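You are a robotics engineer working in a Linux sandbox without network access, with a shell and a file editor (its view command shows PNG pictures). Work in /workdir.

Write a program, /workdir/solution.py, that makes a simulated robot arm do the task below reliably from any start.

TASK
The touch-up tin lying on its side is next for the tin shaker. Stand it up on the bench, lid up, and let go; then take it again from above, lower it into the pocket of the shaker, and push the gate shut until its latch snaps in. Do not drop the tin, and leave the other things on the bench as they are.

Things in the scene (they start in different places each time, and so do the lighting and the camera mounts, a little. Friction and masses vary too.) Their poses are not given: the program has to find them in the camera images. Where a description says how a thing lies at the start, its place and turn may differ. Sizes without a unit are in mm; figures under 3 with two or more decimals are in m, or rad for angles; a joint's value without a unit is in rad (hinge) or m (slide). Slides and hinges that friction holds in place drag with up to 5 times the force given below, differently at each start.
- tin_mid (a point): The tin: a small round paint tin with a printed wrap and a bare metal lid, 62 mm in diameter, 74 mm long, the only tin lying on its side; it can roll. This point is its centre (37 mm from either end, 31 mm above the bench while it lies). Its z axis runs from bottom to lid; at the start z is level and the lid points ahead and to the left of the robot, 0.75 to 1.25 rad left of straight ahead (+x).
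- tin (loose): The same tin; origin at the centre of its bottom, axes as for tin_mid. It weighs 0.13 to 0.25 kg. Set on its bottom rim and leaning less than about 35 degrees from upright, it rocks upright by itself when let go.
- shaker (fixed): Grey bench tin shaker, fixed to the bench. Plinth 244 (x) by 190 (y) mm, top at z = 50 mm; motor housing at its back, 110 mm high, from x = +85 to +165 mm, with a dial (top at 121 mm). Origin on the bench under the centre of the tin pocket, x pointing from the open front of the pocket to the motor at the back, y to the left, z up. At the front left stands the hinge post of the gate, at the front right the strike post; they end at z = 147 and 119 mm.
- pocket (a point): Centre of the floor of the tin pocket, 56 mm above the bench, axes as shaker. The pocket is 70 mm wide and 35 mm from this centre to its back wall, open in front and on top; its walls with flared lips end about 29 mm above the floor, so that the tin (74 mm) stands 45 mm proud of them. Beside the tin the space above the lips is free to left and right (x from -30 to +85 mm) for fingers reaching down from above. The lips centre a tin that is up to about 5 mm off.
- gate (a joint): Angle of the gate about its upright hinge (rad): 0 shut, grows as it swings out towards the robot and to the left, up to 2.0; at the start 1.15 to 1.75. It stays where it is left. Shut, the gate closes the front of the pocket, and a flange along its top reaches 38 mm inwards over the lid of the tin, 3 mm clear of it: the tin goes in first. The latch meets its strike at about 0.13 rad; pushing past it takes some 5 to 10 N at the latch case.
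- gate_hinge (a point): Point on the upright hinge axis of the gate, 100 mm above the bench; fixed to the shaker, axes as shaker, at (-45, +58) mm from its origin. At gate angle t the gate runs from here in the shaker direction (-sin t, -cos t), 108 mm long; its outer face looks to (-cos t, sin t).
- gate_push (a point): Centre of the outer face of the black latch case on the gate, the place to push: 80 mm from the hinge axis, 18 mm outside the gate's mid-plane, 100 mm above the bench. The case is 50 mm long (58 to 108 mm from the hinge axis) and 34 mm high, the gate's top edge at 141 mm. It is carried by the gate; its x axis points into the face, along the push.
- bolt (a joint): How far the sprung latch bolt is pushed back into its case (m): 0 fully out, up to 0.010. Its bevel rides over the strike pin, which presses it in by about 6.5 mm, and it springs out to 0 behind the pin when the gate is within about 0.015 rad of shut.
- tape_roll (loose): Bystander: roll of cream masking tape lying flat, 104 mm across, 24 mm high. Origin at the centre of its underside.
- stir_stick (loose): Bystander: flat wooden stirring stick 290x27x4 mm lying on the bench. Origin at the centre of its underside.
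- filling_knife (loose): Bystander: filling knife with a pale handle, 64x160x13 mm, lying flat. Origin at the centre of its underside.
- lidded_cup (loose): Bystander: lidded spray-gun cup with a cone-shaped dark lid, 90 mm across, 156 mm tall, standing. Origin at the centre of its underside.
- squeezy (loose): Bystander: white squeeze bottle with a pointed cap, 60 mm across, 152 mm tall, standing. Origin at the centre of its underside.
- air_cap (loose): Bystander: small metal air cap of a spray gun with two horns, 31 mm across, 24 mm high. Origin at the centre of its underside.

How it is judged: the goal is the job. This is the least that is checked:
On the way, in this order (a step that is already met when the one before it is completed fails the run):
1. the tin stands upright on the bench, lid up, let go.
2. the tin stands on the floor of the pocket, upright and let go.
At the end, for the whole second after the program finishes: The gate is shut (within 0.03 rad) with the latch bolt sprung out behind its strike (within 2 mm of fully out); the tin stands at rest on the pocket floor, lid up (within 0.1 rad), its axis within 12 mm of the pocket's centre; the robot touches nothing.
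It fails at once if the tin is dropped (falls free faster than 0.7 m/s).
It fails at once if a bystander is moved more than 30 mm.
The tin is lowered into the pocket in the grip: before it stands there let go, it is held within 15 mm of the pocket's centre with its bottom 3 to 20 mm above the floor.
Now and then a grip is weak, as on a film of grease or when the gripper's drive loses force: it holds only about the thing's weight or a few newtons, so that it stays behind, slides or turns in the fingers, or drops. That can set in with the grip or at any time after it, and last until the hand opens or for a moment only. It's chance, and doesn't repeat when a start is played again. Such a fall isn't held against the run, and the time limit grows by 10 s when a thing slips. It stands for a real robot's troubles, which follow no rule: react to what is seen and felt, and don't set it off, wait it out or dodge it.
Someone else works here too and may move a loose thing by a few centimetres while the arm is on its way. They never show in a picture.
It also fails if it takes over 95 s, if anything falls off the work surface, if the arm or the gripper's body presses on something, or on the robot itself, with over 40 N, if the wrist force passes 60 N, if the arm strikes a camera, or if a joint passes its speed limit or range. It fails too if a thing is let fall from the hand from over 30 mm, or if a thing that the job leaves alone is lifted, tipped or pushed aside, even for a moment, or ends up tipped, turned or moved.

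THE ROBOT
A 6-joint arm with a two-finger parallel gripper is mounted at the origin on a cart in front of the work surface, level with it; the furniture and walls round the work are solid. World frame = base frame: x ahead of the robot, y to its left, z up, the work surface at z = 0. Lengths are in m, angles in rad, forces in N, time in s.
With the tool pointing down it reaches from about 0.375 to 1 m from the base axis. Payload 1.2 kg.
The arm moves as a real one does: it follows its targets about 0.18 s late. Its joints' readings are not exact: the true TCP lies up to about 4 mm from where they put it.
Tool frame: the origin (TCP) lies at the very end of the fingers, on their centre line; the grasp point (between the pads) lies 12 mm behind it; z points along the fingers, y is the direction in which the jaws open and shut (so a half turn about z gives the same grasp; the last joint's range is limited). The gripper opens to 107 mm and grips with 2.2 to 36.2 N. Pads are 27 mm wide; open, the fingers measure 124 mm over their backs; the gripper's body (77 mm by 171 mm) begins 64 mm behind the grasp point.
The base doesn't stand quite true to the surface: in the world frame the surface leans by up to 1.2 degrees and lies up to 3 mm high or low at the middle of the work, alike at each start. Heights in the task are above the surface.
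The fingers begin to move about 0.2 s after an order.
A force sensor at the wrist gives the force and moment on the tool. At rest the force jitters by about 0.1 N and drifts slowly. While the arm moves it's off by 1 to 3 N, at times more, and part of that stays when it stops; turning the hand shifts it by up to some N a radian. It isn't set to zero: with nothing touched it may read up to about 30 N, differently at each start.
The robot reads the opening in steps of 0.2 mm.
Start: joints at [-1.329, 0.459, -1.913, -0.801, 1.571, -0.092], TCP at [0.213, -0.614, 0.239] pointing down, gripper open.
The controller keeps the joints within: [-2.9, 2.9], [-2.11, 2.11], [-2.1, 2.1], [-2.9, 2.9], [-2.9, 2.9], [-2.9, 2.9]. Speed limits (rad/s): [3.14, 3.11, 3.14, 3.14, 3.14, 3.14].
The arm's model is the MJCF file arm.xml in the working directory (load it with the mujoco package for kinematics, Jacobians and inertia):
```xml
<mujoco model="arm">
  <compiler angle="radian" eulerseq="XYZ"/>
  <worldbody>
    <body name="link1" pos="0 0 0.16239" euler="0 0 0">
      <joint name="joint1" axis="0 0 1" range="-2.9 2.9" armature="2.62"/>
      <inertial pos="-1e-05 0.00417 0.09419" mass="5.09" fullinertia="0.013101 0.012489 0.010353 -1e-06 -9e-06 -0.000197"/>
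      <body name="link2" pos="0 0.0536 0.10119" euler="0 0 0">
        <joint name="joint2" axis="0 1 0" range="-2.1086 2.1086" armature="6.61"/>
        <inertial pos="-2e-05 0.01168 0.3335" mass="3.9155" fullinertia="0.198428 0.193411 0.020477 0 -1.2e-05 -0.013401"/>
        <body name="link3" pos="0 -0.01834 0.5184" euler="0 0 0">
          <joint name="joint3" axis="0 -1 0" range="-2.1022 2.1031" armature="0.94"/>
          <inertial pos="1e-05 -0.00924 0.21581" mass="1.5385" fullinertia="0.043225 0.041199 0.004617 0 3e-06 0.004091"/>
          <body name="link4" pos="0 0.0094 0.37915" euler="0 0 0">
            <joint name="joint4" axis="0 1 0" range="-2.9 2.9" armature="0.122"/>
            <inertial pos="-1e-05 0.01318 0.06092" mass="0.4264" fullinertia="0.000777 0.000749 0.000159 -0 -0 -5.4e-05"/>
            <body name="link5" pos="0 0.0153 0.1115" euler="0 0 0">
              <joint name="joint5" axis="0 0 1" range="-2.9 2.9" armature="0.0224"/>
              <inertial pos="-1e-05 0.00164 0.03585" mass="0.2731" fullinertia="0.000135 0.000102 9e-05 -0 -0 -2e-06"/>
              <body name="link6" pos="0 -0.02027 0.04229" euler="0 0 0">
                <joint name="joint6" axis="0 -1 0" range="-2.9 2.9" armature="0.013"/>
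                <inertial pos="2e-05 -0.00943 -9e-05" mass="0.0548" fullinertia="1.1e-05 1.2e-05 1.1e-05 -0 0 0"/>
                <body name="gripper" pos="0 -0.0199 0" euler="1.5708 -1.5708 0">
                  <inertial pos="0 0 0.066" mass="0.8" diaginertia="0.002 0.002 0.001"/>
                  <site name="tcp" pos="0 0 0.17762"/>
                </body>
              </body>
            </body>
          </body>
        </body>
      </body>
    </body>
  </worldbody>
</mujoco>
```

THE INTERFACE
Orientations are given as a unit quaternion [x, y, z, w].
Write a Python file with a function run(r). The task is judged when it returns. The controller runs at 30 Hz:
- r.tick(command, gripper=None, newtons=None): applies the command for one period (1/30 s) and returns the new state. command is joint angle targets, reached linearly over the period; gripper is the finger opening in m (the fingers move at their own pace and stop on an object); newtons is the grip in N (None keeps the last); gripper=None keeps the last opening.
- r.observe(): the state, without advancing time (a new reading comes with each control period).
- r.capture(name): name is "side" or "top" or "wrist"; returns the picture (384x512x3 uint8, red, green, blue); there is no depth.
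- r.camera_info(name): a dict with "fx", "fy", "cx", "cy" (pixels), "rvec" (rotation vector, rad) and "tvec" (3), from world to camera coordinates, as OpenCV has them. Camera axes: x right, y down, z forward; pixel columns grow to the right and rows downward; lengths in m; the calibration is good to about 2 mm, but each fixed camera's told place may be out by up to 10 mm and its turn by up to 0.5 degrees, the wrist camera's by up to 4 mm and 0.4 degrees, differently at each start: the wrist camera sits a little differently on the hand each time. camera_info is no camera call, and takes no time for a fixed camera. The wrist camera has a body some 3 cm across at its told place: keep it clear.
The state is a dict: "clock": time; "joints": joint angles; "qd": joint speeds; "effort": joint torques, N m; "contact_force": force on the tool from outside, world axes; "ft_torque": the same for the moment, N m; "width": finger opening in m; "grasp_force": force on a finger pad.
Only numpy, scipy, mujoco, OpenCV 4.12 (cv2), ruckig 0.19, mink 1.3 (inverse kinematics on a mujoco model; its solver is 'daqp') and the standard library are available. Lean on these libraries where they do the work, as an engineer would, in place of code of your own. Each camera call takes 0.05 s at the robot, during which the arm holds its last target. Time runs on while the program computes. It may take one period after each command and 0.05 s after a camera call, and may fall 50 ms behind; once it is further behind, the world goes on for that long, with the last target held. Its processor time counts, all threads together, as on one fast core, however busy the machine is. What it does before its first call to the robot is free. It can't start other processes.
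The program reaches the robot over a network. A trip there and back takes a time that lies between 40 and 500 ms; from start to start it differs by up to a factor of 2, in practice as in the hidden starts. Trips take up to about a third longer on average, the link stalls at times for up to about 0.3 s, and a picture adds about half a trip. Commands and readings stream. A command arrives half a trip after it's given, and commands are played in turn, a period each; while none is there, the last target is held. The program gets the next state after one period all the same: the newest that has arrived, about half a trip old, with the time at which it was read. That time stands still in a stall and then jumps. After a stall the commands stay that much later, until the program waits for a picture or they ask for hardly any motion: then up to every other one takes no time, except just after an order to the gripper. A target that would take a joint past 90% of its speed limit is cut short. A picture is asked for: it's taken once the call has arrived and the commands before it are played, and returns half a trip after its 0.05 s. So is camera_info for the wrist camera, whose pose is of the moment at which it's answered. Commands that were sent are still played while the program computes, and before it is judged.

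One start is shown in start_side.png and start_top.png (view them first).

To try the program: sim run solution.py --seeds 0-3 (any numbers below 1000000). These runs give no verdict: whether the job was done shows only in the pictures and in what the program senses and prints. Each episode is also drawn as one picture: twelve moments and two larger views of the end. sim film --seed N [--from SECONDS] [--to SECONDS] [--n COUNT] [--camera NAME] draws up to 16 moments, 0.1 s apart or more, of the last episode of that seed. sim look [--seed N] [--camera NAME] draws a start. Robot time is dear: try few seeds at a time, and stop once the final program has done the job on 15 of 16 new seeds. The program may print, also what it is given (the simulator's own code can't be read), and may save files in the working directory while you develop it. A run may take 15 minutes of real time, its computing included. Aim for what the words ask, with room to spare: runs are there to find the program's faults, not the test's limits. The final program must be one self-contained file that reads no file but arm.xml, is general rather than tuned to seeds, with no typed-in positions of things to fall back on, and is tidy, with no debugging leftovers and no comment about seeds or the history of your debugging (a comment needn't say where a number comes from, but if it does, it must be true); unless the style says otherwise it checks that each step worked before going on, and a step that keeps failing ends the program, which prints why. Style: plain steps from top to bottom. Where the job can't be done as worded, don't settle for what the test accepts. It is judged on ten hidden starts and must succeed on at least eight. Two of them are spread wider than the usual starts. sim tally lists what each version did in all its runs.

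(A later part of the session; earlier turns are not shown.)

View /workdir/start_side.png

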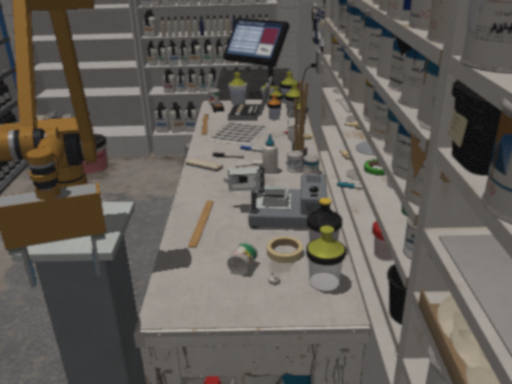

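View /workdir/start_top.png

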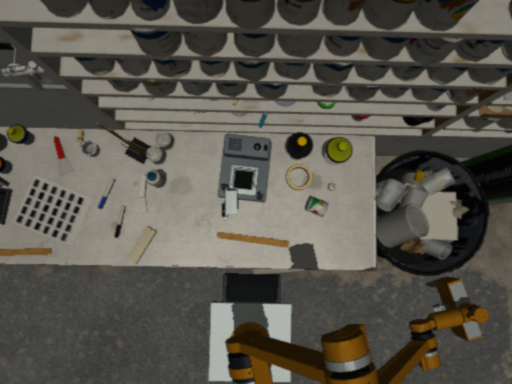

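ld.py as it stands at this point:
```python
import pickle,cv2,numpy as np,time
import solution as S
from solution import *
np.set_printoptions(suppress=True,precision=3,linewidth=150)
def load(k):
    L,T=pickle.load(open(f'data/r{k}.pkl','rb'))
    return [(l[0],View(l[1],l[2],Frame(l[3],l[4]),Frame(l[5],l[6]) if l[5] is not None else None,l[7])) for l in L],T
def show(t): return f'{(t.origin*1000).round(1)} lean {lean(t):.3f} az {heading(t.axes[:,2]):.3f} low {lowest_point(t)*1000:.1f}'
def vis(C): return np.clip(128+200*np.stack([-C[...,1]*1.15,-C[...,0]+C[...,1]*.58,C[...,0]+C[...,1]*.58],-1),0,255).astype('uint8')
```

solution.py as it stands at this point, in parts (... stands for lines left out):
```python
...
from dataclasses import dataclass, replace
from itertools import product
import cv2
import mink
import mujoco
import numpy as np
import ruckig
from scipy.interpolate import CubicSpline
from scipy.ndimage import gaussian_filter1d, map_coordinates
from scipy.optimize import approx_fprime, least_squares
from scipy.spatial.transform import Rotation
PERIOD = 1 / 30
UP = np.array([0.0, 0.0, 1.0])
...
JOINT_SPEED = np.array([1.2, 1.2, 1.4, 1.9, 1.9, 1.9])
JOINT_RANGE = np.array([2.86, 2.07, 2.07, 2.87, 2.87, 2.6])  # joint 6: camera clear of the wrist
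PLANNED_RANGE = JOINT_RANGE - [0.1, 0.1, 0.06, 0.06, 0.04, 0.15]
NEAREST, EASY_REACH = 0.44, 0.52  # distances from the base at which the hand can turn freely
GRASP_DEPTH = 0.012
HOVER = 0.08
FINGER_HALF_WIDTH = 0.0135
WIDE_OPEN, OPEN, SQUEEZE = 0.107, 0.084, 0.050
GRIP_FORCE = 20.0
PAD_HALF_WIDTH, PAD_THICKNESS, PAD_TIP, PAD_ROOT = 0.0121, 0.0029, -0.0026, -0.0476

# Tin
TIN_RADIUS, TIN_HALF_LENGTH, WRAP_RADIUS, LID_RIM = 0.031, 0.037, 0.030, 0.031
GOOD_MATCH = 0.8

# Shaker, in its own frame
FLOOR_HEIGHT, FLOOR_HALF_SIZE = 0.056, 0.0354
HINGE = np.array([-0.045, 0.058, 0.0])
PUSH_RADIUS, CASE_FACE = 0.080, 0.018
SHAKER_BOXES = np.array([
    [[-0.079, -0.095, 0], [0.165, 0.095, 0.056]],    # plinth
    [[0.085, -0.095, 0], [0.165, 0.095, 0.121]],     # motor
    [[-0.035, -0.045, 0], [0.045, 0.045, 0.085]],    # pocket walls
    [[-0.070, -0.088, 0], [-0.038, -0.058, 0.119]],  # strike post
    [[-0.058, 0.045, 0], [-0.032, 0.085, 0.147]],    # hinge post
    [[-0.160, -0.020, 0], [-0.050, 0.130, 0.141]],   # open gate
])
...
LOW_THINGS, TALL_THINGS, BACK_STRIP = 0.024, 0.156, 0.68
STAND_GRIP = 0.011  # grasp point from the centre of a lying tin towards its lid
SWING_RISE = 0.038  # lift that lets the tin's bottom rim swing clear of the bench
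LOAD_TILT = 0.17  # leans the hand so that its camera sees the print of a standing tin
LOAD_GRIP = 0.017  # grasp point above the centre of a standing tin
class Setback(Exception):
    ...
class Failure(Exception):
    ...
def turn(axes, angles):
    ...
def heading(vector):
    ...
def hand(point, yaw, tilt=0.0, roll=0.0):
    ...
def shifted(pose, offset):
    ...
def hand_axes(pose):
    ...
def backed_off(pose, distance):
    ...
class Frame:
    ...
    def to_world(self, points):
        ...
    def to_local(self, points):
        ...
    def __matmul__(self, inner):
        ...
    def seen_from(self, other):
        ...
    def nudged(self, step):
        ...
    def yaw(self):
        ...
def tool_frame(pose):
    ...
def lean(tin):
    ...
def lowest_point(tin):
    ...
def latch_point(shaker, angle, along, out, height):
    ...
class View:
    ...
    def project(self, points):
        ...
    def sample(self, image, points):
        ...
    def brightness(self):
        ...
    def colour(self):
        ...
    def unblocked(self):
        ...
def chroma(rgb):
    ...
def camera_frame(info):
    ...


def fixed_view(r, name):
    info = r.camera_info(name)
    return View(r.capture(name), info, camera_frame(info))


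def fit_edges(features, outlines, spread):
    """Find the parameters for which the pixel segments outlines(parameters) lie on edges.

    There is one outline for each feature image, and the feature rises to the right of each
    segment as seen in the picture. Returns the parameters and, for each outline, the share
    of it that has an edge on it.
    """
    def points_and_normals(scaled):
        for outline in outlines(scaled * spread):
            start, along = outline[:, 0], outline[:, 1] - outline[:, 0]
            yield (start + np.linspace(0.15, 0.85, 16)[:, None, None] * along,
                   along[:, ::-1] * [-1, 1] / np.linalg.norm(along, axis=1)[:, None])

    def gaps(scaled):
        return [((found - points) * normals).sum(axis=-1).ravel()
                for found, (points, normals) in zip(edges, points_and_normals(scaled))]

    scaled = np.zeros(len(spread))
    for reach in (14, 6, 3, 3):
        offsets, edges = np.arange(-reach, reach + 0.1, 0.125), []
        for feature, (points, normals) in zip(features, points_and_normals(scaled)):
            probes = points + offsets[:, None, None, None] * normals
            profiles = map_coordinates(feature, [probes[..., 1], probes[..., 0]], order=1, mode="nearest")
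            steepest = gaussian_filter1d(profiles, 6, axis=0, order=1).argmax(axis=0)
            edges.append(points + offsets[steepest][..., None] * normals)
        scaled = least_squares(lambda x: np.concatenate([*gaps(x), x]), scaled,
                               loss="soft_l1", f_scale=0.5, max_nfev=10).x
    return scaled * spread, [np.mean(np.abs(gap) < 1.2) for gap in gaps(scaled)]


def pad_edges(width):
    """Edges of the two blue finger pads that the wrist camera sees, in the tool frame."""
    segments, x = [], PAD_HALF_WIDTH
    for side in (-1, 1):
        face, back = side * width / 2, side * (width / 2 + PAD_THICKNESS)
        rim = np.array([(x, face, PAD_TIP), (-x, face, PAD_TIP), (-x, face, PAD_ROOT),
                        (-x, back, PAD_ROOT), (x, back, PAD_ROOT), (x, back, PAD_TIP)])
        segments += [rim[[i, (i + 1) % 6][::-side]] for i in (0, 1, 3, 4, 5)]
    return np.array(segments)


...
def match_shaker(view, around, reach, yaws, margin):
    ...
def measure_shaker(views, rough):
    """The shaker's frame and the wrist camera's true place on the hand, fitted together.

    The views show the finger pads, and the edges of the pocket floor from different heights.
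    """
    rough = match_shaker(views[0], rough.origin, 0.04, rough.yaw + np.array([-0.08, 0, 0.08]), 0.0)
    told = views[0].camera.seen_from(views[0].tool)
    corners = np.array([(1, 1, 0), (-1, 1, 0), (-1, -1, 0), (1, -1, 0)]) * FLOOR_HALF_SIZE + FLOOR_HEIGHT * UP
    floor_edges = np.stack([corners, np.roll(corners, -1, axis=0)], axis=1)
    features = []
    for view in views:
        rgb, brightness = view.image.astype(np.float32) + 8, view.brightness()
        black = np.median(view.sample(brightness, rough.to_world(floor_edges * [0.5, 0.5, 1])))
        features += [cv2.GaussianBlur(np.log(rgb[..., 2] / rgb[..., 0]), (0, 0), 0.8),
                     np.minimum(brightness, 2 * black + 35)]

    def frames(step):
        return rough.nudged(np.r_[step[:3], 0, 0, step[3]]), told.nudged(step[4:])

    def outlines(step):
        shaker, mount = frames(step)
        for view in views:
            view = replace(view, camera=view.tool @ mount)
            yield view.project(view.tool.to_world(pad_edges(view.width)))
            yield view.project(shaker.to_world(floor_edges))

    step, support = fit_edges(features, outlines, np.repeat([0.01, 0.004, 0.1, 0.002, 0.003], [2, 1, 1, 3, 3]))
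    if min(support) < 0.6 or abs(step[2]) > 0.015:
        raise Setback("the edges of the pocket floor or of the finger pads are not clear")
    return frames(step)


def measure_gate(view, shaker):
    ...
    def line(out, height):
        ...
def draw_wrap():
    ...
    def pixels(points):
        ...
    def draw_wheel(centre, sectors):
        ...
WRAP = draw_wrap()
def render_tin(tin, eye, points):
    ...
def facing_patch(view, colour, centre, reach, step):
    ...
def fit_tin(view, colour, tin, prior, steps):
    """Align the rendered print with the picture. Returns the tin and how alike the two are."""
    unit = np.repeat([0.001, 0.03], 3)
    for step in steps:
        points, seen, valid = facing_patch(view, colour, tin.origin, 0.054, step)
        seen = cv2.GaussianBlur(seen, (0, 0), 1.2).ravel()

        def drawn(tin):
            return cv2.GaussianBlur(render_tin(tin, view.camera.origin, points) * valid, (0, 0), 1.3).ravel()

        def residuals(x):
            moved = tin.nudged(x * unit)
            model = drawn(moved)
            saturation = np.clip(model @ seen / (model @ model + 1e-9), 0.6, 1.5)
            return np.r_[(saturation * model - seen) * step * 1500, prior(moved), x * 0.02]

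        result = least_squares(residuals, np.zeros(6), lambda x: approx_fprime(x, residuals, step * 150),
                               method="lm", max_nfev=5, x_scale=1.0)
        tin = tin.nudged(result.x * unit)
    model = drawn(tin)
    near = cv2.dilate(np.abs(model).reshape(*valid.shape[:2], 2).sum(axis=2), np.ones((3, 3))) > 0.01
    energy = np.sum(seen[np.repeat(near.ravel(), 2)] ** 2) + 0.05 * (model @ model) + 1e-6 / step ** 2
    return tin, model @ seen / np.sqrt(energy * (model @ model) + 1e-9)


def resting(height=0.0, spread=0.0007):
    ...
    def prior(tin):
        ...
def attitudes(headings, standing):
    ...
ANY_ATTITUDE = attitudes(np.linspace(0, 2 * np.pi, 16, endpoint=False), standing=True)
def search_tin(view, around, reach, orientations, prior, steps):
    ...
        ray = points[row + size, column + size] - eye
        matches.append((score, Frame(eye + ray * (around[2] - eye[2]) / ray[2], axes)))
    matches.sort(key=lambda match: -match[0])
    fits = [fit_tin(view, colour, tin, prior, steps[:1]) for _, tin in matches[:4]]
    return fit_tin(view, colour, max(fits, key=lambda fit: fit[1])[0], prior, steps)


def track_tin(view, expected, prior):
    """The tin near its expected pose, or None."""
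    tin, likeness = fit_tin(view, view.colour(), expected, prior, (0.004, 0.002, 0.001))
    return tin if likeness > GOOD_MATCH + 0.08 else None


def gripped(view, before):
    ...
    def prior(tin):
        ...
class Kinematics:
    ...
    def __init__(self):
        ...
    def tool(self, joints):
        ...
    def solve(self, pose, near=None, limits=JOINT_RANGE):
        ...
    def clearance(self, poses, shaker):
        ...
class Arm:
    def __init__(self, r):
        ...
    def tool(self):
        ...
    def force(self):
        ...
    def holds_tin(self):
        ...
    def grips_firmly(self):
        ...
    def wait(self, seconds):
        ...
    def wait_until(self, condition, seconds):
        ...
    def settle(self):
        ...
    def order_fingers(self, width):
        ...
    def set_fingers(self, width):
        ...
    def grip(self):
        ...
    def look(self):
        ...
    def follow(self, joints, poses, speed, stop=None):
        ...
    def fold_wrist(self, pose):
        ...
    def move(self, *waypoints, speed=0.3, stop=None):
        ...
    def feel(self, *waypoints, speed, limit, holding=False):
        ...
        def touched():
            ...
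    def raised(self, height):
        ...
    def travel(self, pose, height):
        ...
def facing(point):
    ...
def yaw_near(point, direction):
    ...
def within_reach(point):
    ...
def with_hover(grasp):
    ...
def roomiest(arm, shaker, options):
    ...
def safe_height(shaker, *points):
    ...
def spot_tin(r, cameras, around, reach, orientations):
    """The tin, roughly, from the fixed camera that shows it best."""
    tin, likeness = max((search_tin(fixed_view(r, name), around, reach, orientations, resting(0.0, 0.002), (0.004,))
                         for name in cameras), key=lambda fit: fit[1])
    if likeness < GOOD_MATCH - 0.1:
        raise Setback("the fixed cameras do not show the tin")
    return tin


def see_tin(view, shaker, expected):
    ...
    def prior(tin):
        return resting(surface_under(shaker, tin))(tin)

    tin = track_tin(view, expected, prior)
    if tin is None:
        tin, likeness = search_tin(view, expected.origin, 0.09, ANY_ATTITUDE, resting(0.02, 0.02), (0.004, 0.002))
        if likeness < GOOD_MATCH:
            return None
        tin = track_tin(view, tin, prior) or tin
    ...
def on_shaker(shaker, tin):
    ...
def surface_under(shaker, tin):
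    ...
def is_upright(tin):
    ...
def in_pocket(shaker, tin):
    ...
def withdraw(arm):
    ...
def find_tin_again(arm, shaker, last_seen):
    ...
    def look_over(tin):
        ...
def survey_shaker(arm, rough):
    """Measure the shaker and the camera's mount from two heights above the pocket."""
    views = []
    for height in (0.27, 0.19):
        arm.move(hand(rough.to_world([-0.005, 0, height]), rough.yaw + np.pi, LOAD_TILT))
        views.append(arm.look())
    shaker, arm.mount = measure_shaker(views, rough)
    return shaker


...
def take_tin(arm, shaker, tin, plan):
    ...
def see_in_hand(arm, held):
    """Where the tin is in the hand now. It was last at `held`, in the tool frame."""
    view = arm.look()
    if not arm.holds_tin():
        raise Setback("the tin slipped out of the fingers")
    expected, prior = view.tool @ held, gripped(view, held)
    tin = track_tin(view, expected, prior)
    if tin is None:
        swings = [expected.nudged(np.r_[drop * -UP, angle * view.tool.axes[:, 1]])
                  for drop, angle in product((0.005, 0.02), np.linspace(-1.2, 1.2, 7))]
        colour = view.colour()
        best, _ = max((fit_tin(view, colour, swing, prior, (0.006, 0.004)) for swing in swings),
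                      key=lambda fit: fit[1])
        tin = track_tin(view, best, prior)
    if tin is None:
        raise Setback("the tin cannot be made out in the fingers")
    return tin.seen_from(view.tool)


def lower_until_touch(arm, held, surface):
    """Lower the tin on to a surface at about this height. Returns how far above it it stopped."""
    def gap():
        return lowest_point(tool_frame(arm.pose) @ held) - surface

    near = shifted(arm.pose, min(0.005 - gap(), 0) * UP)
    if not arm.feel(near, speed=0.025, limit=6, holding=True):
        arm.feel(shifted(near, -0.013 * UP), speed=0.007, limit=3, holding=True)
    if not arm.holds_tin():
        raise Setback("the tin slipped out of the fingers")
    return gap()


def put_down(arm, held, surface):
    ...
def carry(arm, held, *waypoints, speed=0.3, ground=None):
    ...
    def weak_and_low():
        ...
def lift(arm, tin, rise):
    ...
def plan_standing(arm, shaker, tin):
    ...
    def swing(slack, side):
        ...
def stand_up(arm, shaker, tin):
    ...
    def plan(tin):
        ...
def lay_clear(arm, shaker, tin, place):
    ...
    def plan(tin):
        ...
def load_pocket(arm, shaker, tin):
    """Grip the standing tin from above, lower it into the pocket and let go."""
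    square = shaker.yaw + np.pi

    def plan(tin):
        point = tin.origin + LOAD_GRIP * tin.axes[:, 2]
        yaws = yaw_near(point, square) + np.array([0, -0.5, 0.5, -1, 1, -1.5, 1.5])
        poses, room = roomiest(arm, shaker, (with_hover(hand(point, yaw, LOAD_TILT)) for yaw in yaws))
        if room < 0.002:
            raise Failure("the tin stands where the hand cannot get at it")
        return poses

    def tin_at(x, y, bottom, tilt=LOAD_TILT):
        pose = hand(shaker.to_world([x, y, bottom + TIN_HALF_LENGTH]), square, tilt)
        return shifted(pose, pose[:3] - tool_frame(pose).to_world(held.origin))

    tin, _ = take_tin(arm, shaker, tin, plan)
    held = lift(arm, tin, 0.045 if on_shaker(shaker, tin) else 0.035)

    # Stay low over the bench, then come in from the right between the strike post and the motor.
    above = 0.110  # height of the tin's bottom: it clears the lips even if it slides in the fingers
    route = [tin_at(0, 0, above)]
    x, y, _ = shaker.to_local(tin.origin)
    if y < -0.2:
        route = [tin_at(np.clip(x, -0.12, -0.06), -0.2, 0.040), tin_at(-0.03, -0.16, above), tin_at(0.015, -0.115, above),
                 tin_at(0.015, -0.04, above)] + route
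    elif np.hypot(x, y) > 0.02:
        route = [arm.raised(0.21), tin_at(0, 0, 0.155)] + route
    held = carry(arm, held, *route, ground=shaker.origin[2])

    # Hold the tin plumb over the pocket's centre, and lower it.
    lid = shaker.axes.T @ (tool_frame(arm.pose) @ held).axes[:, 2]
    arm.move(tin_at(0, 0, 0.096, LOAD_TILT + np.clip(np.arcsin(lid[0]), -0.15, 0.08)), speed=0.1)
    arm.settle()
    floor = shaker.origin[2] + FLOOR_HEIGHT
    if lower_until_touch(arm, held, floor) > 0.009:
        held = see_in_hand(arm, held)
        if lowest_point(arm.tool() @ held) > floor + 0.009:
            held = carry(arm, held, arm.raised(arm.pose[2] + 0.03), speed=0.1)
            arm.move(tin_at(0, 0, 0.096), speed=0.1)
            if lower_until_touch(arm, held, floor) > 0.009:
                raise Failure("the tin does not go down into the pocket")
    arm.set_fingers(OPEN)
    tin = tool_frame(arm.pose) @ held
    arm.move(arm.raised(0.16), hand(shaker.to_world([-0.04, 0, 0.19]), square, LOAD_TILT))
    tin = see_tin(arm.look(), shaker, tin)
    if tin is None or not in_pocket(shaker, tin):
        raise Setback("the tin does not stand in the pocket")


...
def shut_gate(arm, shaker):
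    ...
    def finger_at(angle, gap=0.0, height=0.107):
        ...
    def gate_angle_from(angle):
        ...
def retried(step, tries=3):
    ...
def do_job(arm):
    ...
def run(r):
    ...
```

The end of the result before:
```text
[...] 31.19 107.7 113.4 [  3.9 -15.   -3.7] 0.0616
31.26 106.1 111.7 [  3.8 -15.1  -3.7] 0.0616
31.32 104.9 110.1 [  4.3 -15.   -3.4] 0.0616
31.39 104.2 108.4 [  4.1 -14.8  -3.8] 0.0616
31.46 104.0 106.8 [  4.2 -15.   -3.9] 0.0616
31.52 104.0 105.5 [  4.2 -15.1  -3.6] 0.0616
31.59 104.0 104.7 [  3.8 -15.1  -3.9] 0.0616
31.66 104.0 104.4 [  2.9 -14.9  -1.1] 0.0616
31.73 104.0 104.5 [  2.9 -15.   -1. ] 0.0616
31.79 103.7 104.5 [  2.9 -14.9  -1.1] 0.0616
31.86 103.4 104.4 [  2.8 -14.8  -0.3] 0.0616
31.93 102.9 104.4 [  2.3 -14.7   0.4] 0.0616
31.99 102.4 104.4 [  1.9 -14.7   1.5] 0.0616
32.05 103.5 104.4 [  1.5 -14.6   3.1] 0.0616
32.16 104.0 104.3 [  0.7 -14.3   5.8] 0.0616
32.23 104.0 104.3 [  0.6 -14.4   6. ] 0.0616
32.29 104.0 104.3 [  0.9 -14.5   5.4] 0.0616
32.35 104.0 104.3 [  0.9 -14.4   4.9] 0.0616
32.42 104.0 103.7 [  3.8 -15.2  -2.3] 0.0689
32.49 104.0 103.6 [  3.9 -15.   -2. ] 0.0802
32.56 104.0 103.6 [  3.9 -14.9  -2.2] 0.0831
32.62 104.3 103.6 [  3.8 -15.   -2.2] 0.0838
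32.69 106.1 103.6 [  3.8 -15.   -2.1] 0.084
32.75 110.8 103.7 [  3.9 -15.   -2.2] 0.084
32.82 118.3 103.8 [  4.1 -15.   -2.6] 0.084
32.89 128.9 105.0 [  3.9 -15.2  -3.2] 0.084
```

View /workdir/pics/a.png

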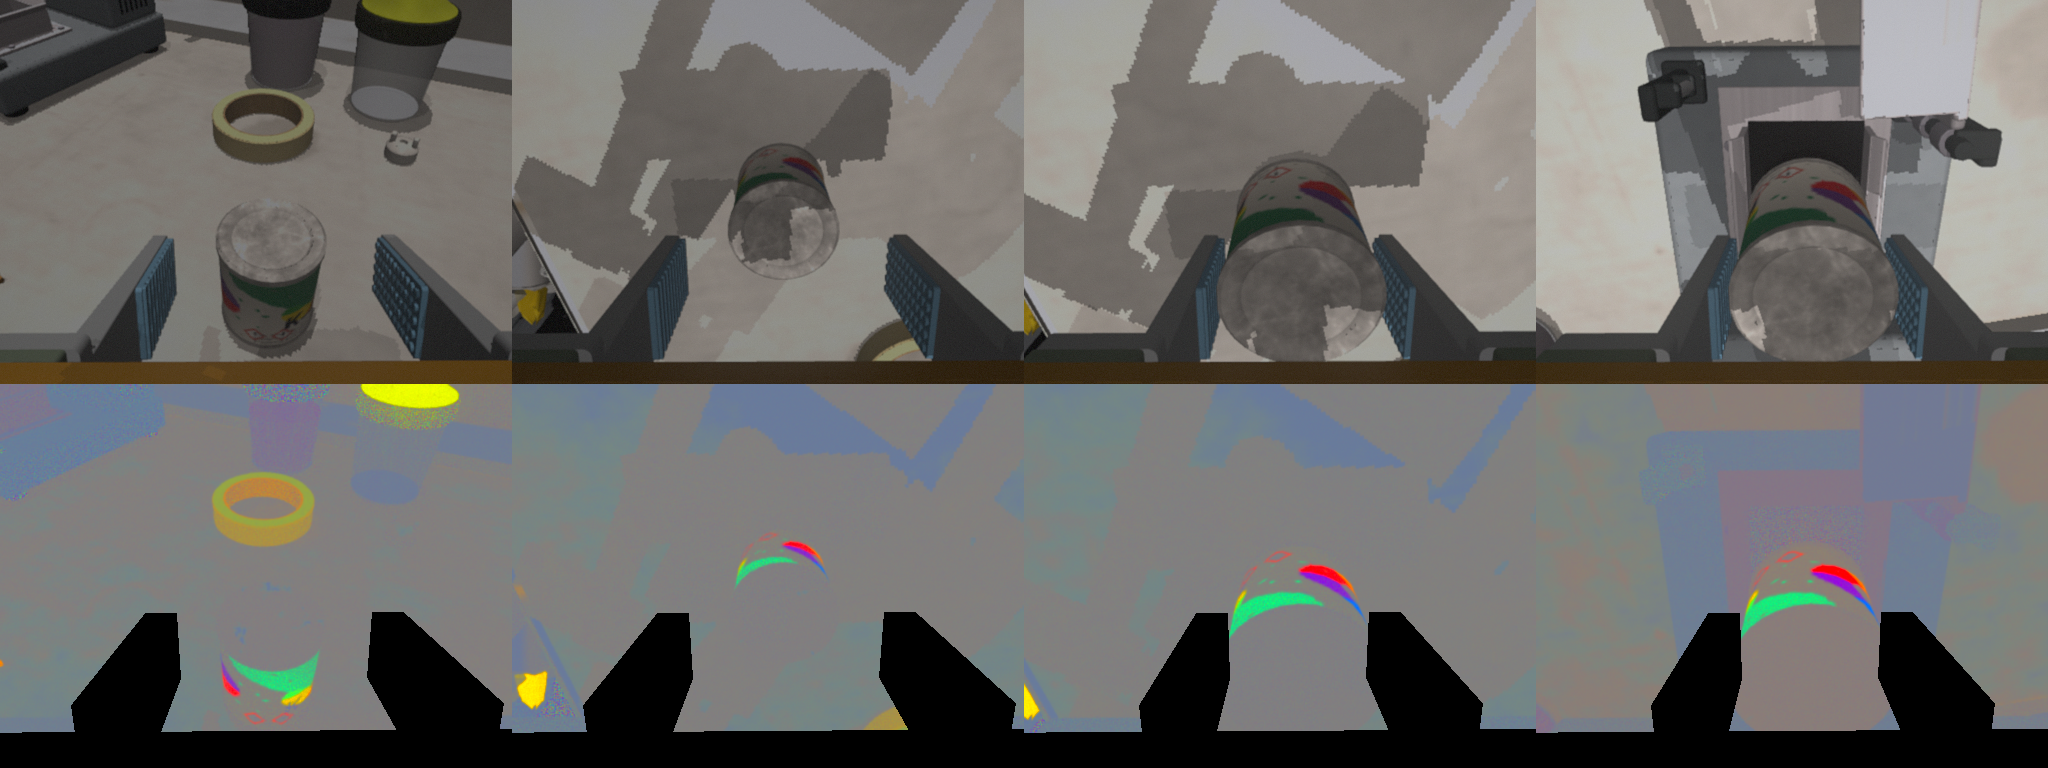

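```bash
cd /workdir; python - <<'E'
s=open('solution.py').read()
def rep(a,b):
    global s
    assert s.count(a)==1,(a,s.count(a));s=s.replace(a,b)
rep("min(0.005 - gap(), 0)","min(0.008 - gap(), 0)")
rep("-0.013 * UP), speed=0.007","-0.016 * UP), speed=0.008")
s=s.replace("floor) > 0.009","floor) > 0.013").replace("floor + 0.009","floor + 0.013")
rep("(model @ model + 1e-9), 0.6, 1.5)","(model @ model + 1e-9), 0.35, 1.5)")
rep("    energy = np.sum(seen[np.repeat(near.ravel(), 2)] ** 2) + 0.05 * (model @ model) + 1e-6 / step ** 2\n","    energy = np.sum(seen[np.repeat(near.ravel(), 2)] ** 2) + 0.015 * (model @ model) + 3e-7 / step ** 2\n")
rep('''def track_tin(view, expected, prior):''','''def track_tin(view, expected, prior, needed=CLEAR_MATCH):''')
rep("likeness > GOOD_MATCH + 0.08","likeness > needed")
rep("GOOD_MATCH = 0.8\n","ROUGH_MATCH, GOOD_MATCH, CLEAR_MATCH = 0.7, 0.8, 0.9  # likeness of the print to the picture\n")
rep("GOOD_MATCH - 0.1","ROUGH_MATCH")
rep("tin = track_tin(view, tin, prior) or tin","tin = track_tin(view, tin, prior, max(likeness - 0.03, GOOD_MATCH)) or tin")
rep('''        tin = track_tin(view, best, prior)
    if tin is None:
        raise Setback("the tin cannot be made out in the fingers")
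''','''        tin = track_tin(view, best, prior, GOOD_MATCH)
    if tin is None:
        print("The tin is felt between the fingers but not made out; going on by touch.")
        return held
''')
rep("for drop, angle in product((0.005, 0.02), np.linspace(-1.2, 1.2, 7))]","for drop, angle in product((0.0, 0.012, 0.024), np.linspace(-1.2, 1.2, 7))]")
open('solution.py','w').write(s)
E
cat > t3.py <<'E'
from ld import *
from dataclasses import replace
import sys
rng=np.random.default_rng(0)
def deg(v,mode):
    im=v.image.astype(float)
    if mode=='dark': im=im*.55+rng.normal(0,2,im.shape)
    if mode=='haze': im=im*.75+25
    if mode=='tint': im=im*[1.15,1,.8]
    if mode=='blue': im=im*[.85,1,1.2]
    if mode=='bright': im=im*1.6
    return replace(v,image=im.clip(0,255).astype('uint8'))
like=[0];f=S.fit_tin
def g(*a):
    o=f(*a);like[0]=o[1];return o
S.fit_tin=g
for k in map(int,sys.argv[1:]):
    V,T=load(k);V=[v for t,v in V]
    mid=np.array([.55,0,.031]);ref=None
    for mode in ('none','dark','haze','tint','blue','bright'):
        D=[deg(v,mode) for v in V];out=[]
        try:
            r=match_shaker(D[0],mid,.35,np.arange(-.7,.71,.05),.07);sh,m=measure_shaker(D[2:4],r)
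            t,l=search_tin(D[1],mid-[0,.25,0],.27,attitudes(np.linspace(-.2,2.2,7),False),resting(0,.002),(.004,));res=[sh.origin,t.origin];out.append('top %.2f'%l)
            ref0=ref or {}
            for i,v in enumerate(D[4:],4):
                if .07<v.width<.1:
                    c=v.tool.origin+v.tool.axes[:,2]*.06;c[2]=.093 if c[1]>0 else .034
                    t=see_tin(v,sh,Frame(c,np.eye(3)));res.append(t.origin if t else np.zeros(3));out.append('%.2f/%.2f'%(like[0],lean(t)) if t else 'NONE')
            gs=[measure_gate(v,sh) for v in D[-2:]]
            res=np.array(res);ref_=res if ref is None else REF;REF=ref_;ref={1:1}
            print(k,mode,*out,np.round(gs,3),(np.linalg.norm(res-REF,axis=1)*1000).round(1))
        except Setback as e: print(k,mode,'SETBACK',e)
E
export OMP_NUM_THREADS=1; (python t3.py 0 1 & python t3.py 2 3 & python t3.py 6 7 & python t3.py 8 9; wait) | sort -s -k1,1
```

```text
0 none top 0.96 0.97/1.57 0.97/0.00 0.96/0.00 0.97/0.00 [1.515 0.003] [0. 0. 0. 0. 0. 0.]
0 dark top 0.96 0.97/1.57 0.96/0.00 0.95/0.00 0.96/0.00 [1.518 0.   ] [1.2 0.4 1.6 1.3 1.2 1.2]
0 haze top 0.96 0.90/1.53 0.91/0.00 0.85/0.00 0.91/0.00 [1.56  0.003] [ 9.6  0.7  7.4 10.4  9.6  9.9]
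0 tint top 0.97 0.97/1.57 0.97/0.00 0.95/0.00 0.97/0.00 [1.515 0.003] [0.  1.2 0.2 0.1 0.1 0.1]
0 blue top 0.96 0.97/1.57 0.97/0.00 0.96/0.00 0.97/0.00 [1.515 0.003] [0.1 1.4 0.3 0.3 0.1 0. ]
0 bright top 0.96 0.97/1.57 0.97/0.00 0.96/0.00 0.90/0.00 [1.518 0.   ] [0.4 0.7 0.2 0.6 0.3 0.4]
1 none top 0.97 0.98/1.57 0.98/0.00 0.97/0.00 0.98/0.00 [1.494 0.003] [0. 0. 0. 0. 0. 0.]
1 dark SETBACK the edges of the pocket floor or of the finger pads are not clear
1 haze SETBACK the edges of the pocket floor or of the finger pads are not clear
1 tint top 0.97 0.98/1.57 0.98/0.00 0.97/0.00 0.98/0.00 [1.497 0.003] [0.  0.4 0.1 0.1 0.3 0.1]
1 blue top 0.97 0.98/1.56 0.98/0.00 0.97/0.00 0.96/0.00 [1.494 0.003] [0.  1.3 1.1 0.1 0.2 0.9]
1 bright top 0.96 0.98/1.57 0.98/0.00 0.98/0.00 0.97/0.00 [1.497 0.003] [0.4 0.5 0.2 0.4 0.5 0.6]
2 none top 0.95 0.98/1.57 0.98/0.01 0.97/0.00 0.97/0.00 [1.443 0.003] [0. 0. 0. 0. 0. 0.]
2 dark top 0.95 0.97/1.57 0.97/0.00 0.96/0.00 0.81/0.06 [1.476 0.003] [ 5.7  0.7  7.3  5.9  5.4 26.2]
2 haze top 0.94 0.96/1.57 0.94/0.00 0.93/0.00 0.57/0.06 [1.452 0.   ] [ 2.4  0.2  3.7  2.7  2.3 28.1]
2 tint top 0.95 0.98/1.57 0.98/0.00 0.98/0.00 0.98/0.00 [1.446 0.003] [0.  1.2 0.3 0.2 0.1 0.2]
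2 blue top 0.95 0.98/1.57 0.97/0.00 0.97/0.00 0.97/0.00 [1.416 0.006] [2.7 0.2 3.6 3.1 2.9 3.1]
2 bright top 0.95 0.98/1.57 0.98/0.00 0.97/0.00 0.98/0.00 [1.443 0.003] [0.6 0.1 0.5 0.7 0.6 0.8]
3 none top 0.97 0.98/1.57 0.98/1.57 0.98/0.00 0.98/0.00 0.97/0.00 [1.626 0.006] [0. 0. 0. 0. 0. 0. 0.]
3 dark top 0.96 0.99/1.57 0.98/1.57 0.97/0.00 0.97/0.00 0.98/0.00 [1.629 0.006] [0.3 1.4 1.3 1.6 0.5 0.3 0.8]
3 haze top 0.96 0.98/1.57 0.97/1.57 0.95/0.00 0.95/0.00 0.96/0.00 [1.629 0.006] [0.4 1.  1.6 0.7 0.6 0.5 0.6]
3 tint top 0.97 0.98/1.57 0.98/1.57 0.98/0.00 0.98/0.00 0.98/0.00 [1.626 0.006] [0.  2.8 0.8 1.2 0.2 0.1 0.4]
3 blue top 0.97 0.98/1.57 0.98/1.57 0.98/0.00 0.97/0.00 0.98/0.00 [1.626 0.006] [0.  0.7 0.4 0.9 0.1 0.1 0.7]
3 bright top 0.96 0.99/1.57 0.98/1.57 0.98/0.00 0.96/0.00 0.96/0.00 [1.623 0.003] [0.9 0.6 1.5 0.1 1.1 0.9 0.9]
6 none top 0.88 0.98/1.56 0.98/0.00 0.96/0.00 0.97/0.00 [1.698 0.003] [0. 0. 0. 0. 0. 0.]
6 dark top 0.88 0.98/1.57 0.97/0.00 0.96/0.00 0.97/0.00 [1.701 0.003] [0.7 0.6 1.  0.7 0.7 0.7]
6 haze top 0.86 0.97/1.57 0.94/0.00 0.93/0.00 0.93/0.00 [1.701 0.003] [1.  1.  0.3 1.1 1.  0.9]
6 tint top 0.88 0.98/1.56 0.98/0.00 0.97/0.00 0.97/0.00 [1.698 0.003] [0.  1.4 0.4 0.1 0.1 0.2]
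6 blue top 0.88 0.98/1.56 0.98/0.00 0.96/0.00 0.96/0.00 [1.698 0.003] [0.  1.3 0.6 0.1 0.  0.2]
6 bright top 0.89 0.98/1.57 0.98/0.00 0.93/0.00 0.94/0.00 [1.695 0.003] [0.6 2.3 1.  0.9 0.4 1. ]
7 none top 0.95 0.98/1.57 0.97/0.00 0.97/0.00 0.98/0.00 0.97/0.00 0.98/0.00 [1.305 0.003] [0. 0. 0. 0. 0. 0. 0. 0.]
7 dark top 0.95 0.98/1.57 0.97/0.00 0.96/0.00 0.97/0.00 0.97/0.00 0.97/0.00 [1.308 0.003] [0.4 2.2 0.3 0.6 0.5 0.4 0.5 0.4]
7 haze top 0.94 0.96/1.57 0.93/0.00 0.93/0.00 0.95/0.00 0.93/0.00 0.95/0.00 [1.308 0.003] [0.5 1.3 0.3 0.6 0.5 0.5 0.4 0.4]
7 tint top 0.95 0.98/1.57 0.97/0.00 0.97/0.00 0.98/0.00 0.97/0.00 0.98/0.00 [1.305 0.003] [0.  1.1 0.1 0.1 0.1 0.1 0.1 0.1]
7 blue top 0.95 0.98/1.57 0.97/0.00 0.97/0.00 0.98/0.00 0.97/0.00 0.98/0.00 [1.305 0.003] [0.  0.2 0.7 0.  0.1 0.1 0.1 0.1]
7 bright top 0.95 0.98/1.57 0.98/0.00 0.97/0.00 0.98/0.00 0.97/0.00 0.95/0.00 [1.302 0.003] [0.6 0.7 0.9 0.7 0.6 0.7 0.6 0.7]
8 none top 0.91 0.98/1.56 0.97/0.00 0.97/0.00 0.96/0.00 [1.161 0.003] [0. 0. 0. 0. 0. 0.]
8 dark SETBACK the edges of the pocket floor or of the finger pads are not clear
8 haze SETBACK the edges of the pocket floor or of the finger pads are not clear
8 tint top 0.91 0.98/1.56 0.97/0.00 0.97/0.00 0.96/0.00 [1.161 0.003] [0.  0.7 0.8 0.2 0.1 0.3]
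8 blue top 0.91 0.98/1.56 0.97/0.00 0.97/0.00 0.96/0.00 [1.161 0.003] [0.  0.4 0.3 0.1 0.1 0.2]
8 bright top 0.92 0.98/1.57 0.98/0.00 0.97/0.00 0.94/0.00 [1.155 0.003] [0.5 0.9 1.4 0.5 0.4 0.7]
9 none top 0.94 0.97/1.57 0.93/0.00 0.94/0.00 0.95/0.00 [1.5   0.003] [0. 0. 0. 0. 0. 0.]
9 dark top 0.94 0.96/1.57 0.92/0.00 0.92/0.00 0.94/0.00 [1.503 0.006] [1.5 0.6 2.3 1.6 1.5 1.6]
9 haze top 0.94 0.94/1.57 0.87/0.00 0.76/0.05 0.91/0.00 [1.506 0.003] [1.8 0.7 2.9 2.  5.4 1.9]
9 tint top 0.95 0.97/1.57 0.94/0.00 0.95/0.00 0.96/0.00 [1.497 0.003] [0.  1.1 0.1 0.1 0.2 0.1]
9 blue top 0.94 0.97/1.57 0.93/0.00 0.94/0.00 0.94/0.00 [1.5   0.003] [0.  0.6 0.2 0.  0.2 0.1]
9 bright top 0.94 0.97/1.57 0.94/0.00 0.95/0.00 0.92/0.00 [1.497 0.003] [0.5 0.9 0.6 0.6 0.5 0.4]
```

```bash
cd /workdir; cat > t4.py <<'E'
import sys;sys.argv=sys.argv[:1]
from t3 import *
f0=S.fit_edges;last={}
def fe(features,outlines,spread):
    o=f0(features,outlines,spread);last.update(f=features,o=list(outlines(o[0])),o0=list(outlines(o[0]*0)),s=o[1],x=o[0]);return o
S.fit_edges=fe
if __name__=='__main__':
  rows=[]
  for k,mode in ((1,'none'),(1,'dark'),(0,'haze'),(2,'blue'),(8,'haze')):
    V=[deg(v,mode) for t,v in load(k)[0]];r=match_shaker(V[0],np.array([.55,0,.031]),.35,np.arange(-.7,.71,.05),.07)
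    try: measure_shaker(V[2:4],r)
    except Setback: pass
    print(k,mode,np.round(last['s'],2),last['x']*1000);ims=[]
    for i in (0,1):
        im=V[2+i].image[...,::-1].copy();fm=cv2.cvtColor(cv2.normalize(last['f'][2*i+1],None,0,255,cv2.NORM_MINMAX).astype('uint8'),cv2.COLOR_GRAY2BGR)
        for j in (0,1):
          for x in (im,fm):
            cv2.polylines(x,last['o0'][2*i+j].round().astype('int32'),False,(0,255,0));cv2.polylines(x,last['o'][2*i+j].round().astype('int32'),False,(0,0,255))
        ims+=[im[40:,40:-20],fm[40:,40:-20]]
    rows.append(np.hstack(ims))
  cv2.imwrite('pics/a.png',np.vstack(rows))
E
python t4.py
```

View /workdir/pics/a.png

```text
1 none [1.   1.   0.99 1.  ] [ -4.345  -4.525   0.693 -30.079   3.057  -0.869   0.177   8.493  -4.616   0.307]
1 dark [0.99 1.   1.   0.97] [ -4.442  -4.477   1.064 -30.325   3.05   -0.878   0.178   8.563  -4.715   0.092]
0 haze [1.   0.64 1.   0.69] [ -6.934   2.916  10.867 -50.492   1.72    1.857   1.34    1.825  -4.76    5.58 ]
2 blue [0.72 0.95 0.8  1.  ] [  0.238  -1.755   3.687 -54.063   0.557   1.437   0.872   7.691  -4.148  28.818]
8 haze [1.   0.72 1.   0.84] [ -3.756  -1.093  22.557 -37.182  -4.078  -2.255  -1.517   1.793   5.523  -0.38 ]
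```

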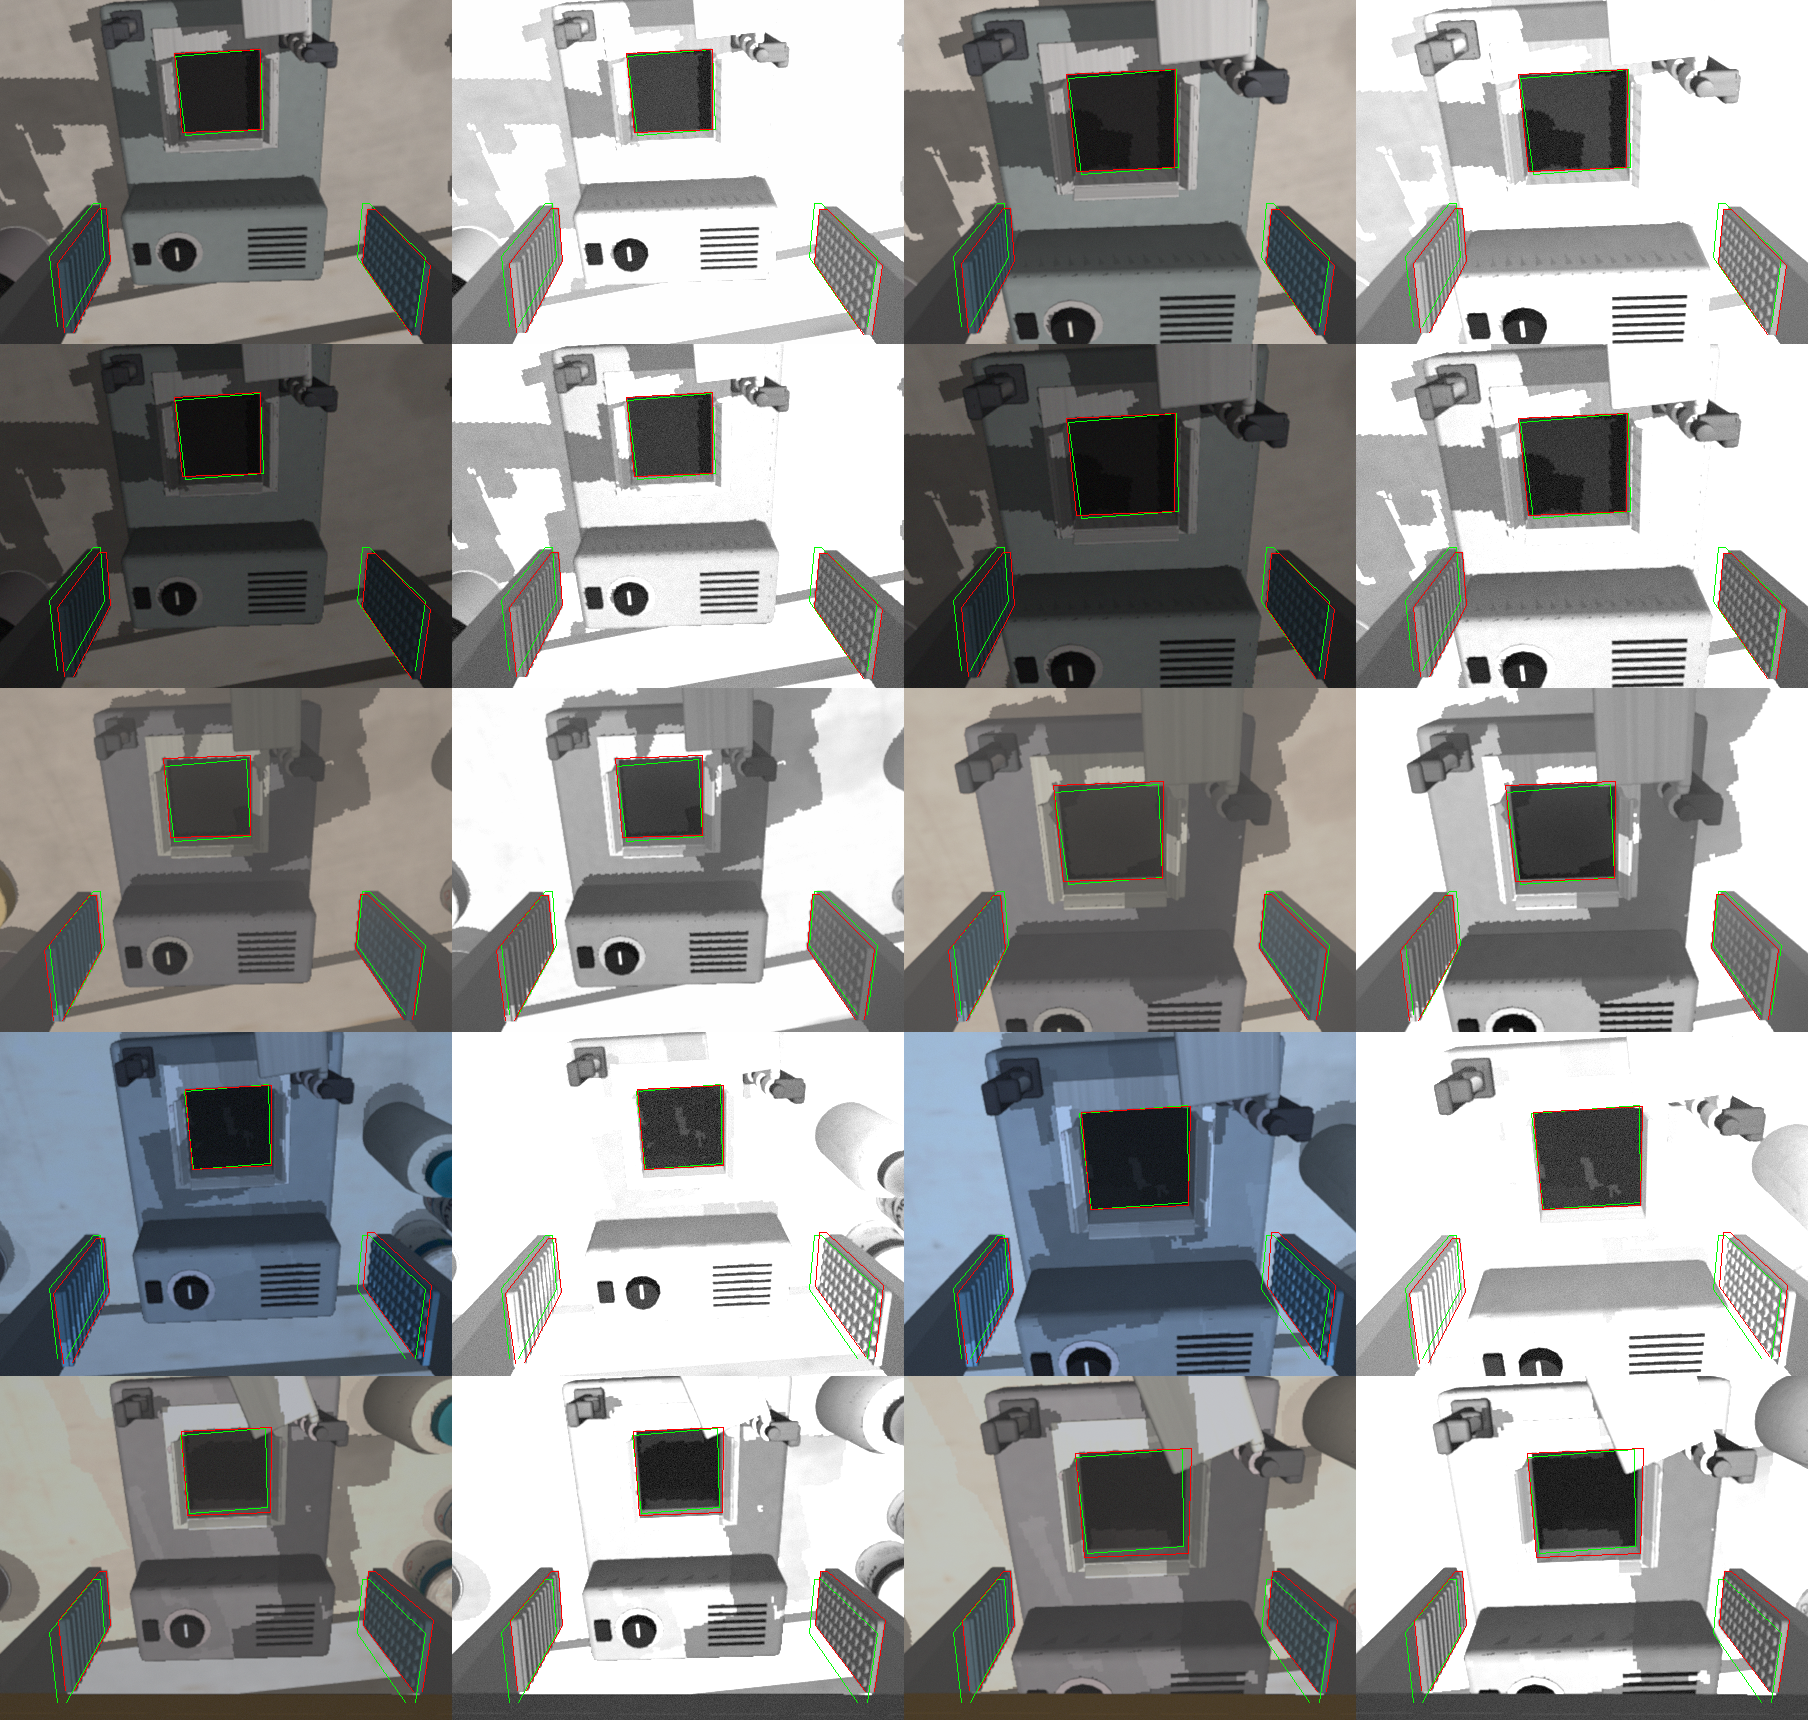

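```bash
cd /workdir; python - <<'E'
s=open('solution.py').read()
def rep(a,b):
    global s
    assert s.count(a)==1,(a,s.count(a));s=s.replace(a,b)
a=s.index("def fit_edges");b=s.index("def pad_edges")
s=s[:a]+'''def fit_edges(features, outlines, spread, start, reaches):
    """Find the parameters for which the pixel segments outlines(parameters) lie on edges.

    There is one outline for each feature image, and the feature rises to the right of each
    segment as seen in the picture. Each pass looks for edges within its reach, in pixels.
    Returns the parameters and, for each outline, the share of it that has an edge on it.
    """
    stations = np.linspace(0.12, 0.88, 28).reshape(4, 7, 1, 1)  # four stretches of each segment

    def points_and_normals(parameters):
        for outline in outlines(parameters):
            along = outline[:, 1] - outline[:, 0]
            yield outline[:, 0] + stations * along, along[:, ::-1] * [-1, 1] / np.linalg.norm(along, axis=1)[:, None]

    def gaps(parameters):
        return [((found - points.mean(axis=1)) * normals).sum(axis=-1).ravel()
                for found, (points, normals) in zip(edges, points_and_normals(parameters))]

    def residuals(parameters):
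        gap = np.concatenate(gaps(parameters)) / (reach / 5)
        return np.r_[2 * gap / (1 + gap ** 2) ** 0.35, parameters / spread]

    parameters = start
    for reach in reaches:
        offsets, edges = np.arange(-reach, reach + 0.1, 0.125), []
        for feature, (points, normals) in zip(features, points_and_normals(parameters)):
            probes = points + offsets[:, None, None, None, None] * normals
            profiles = map_coordinates(feature, [probes[..., 1], probes[..., 0]], order=1, mode="nearest")
            slopes = gaussian_filter1d(np.median(profiles, axis=2), 4 + reach / 2, axis=0, order=1, mode="nearest")
            edges.append(points.mean(axis=1) + offsets[slopes.argmax(axis=0)][..., None] * normals)
        parameters = least_squares(residuals, parameters, x_scale=spread, max_nfev=12).x
    return parameters, [np.mean(np.abs(gap) < 1.0) for gap in gaps(parameters)]


'''+s[b:]
a=s.index("    features = []\n");b=s.index("    def frames(step)")
s=s[:a]+'''    coarse, fine = [], []
    for view in views:
        rgb, brightness = view.image.astype(np.float32) + 8, view.brightness()
        blueness = cv2.GaussianBlur(np.log(rgb[..., 2] / rgb[..., 0]), (0, 0), 0.8)
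        rim = np.linspace(*floor_edges.transpose(1, 0, 2), 20)
        floor, surround = (view.sample(brightness, rough.to_world(rim * [scale, scale, 1])) for scale in (0.75, 1.2))
        black = np.median(floor)
        coarse += [blueness, brightness.clip(black, max(np.percentile(surround, 20), black + 8))]
        fine += [blueness, brightness]

'''+s[b:]
a=s.index("    step, support = fit_edges(");b=s.index("        raise Setback(\"the edges of the pocket")
s=s[:a]+'''    spread = np.repeat([0.01, 0.002, 0.1, 0.002, 0.003], [2, 1, 1, 3, 3])
    step, _ = fit_edges(coarse, outlines, spread, np.zeros(10), (15, 9, 5, 3))
    step, support = fit_edges(fine, outlines, spread, step, (2, 2))
    if min(support) < 0.6 or abs(step[2]) > 0.01:
'''+s[b:]
rep("for height in (0.27, 0.19):","for height in (0.26, 0.185):");rep("[-0.005, 0, height]","[0.005, 0, height]")
open('solution.py','w').write(s)
E
cat > t5.py <<'E'
import sys;ks=list(map(int,sys.argv[1:]));sys.argv=sys.argv[:1]
from t3 import *
f0=S.fit_edges;last={}
def fe(*a):
    o=f0(*a);last.update(s=o[1],x=o[0]);return o
S.fit_edges=fe
for k in ks:
    V0=load(k)[0][:4];out=[];ref=None
    for mode in ('none','dark','haze','tint','blue','bright'):
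        V=[deg(v,mode) for t,v in V0];r=match_shaker(V[0],np.array([.55,0,.031]),.35,np.arange(-.7,.71,.05),.07)
        try:
            t0=time.process_time();sh,m=measure_shaker(V[2:4],r);dt=time.process_time()-t0
            if ref is None: ref=sh;out.append(f'{(sh.origin*1000).round(1)} {sh.yaw:.3f} {(last["x"][4:]*1000).round(1)} {dt:.2f}s')
            out.append('%.1f/%.2f'%(np.linalg.norm(sh.origin-ref.origin)*1000,min(last['s'])))
        except Setback: out.append('FAIL%s'%np.round(last['s'],2))
    print(k,*out)
E
OMP_NUM_THREADS=1 python t5.py 0 1 2 3 6 7 8 9
```

```text
0 [591.  114.6   2.4] -0.221 [ 1.6  2.   1.3  2.6 -3.6  5.3] 0.16s 0.0/1.00 0.4/0.94 0.1/0.97 0.1/1.00 0.0/1.00 0.3/0.93
1 [602.7  82.5   0.6] -0.201 [ 3.1 -1.   0.2  8.  -5.  -0.5] 0.18s 0.0/0.97 0.2/0.94 0.1/0.97 0.1/0.97 0.1/0.97 0.2/0.97
2 [616.1 162.7   1.5] -0.049 [ 0.1 -2.2  3.7  1.1 -2.8  5.1] 0.16s 0.0/0.94 0.2/0.94 0.1/0.94 0.1/0.94 0.1/0.94 0.0/0.94
3 [604.3 145.    1. ] -0.137 [-0.3 -1.4  2.3 -0.3 -2.7  3. ] 0.17s 0.0/1.00 0.3/1.00 0.4/1.00 0.4/1.00 0.5/1.00 0.4/0.93
6 [612.2 141.5   1.8] -0.222 [ 1.   0.7  1.7  6.1 -3.5 -0.2] 0.17s 0.0/0.97 0.1/1.00 0.1/1.00 0.1/1.00 0.2/0.97 1.3/0.95
7 [620.6 166.8   1.2] -0.135 [-0.2  0.5  1.5  2.9 -0.3  6.1] 0.16s 0.0/0.97 0.1/0.93 0.1/0.97 0.0/1.00 0.1/0.97 0.3/0.97
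8 [629.6 154.3   1.8] -0.109 [-2.5 -2.1 -0.7  2.3 -5.3 -0.1] 0.17s 0.0/0.81 1.2/0.94 0.3/0.81 0.1/0.81 0.2/0.94 1.0/0.81
9 [636.4 112.7   1.6] -0.207 [-0.9 -0.8 -2.3  1.7 -2.6  6.3] 0.16s 0.0/0.75 0.2/0.75 0.1/0.75 0.1/0.75 0.0/0.75 0.1/0.75
```

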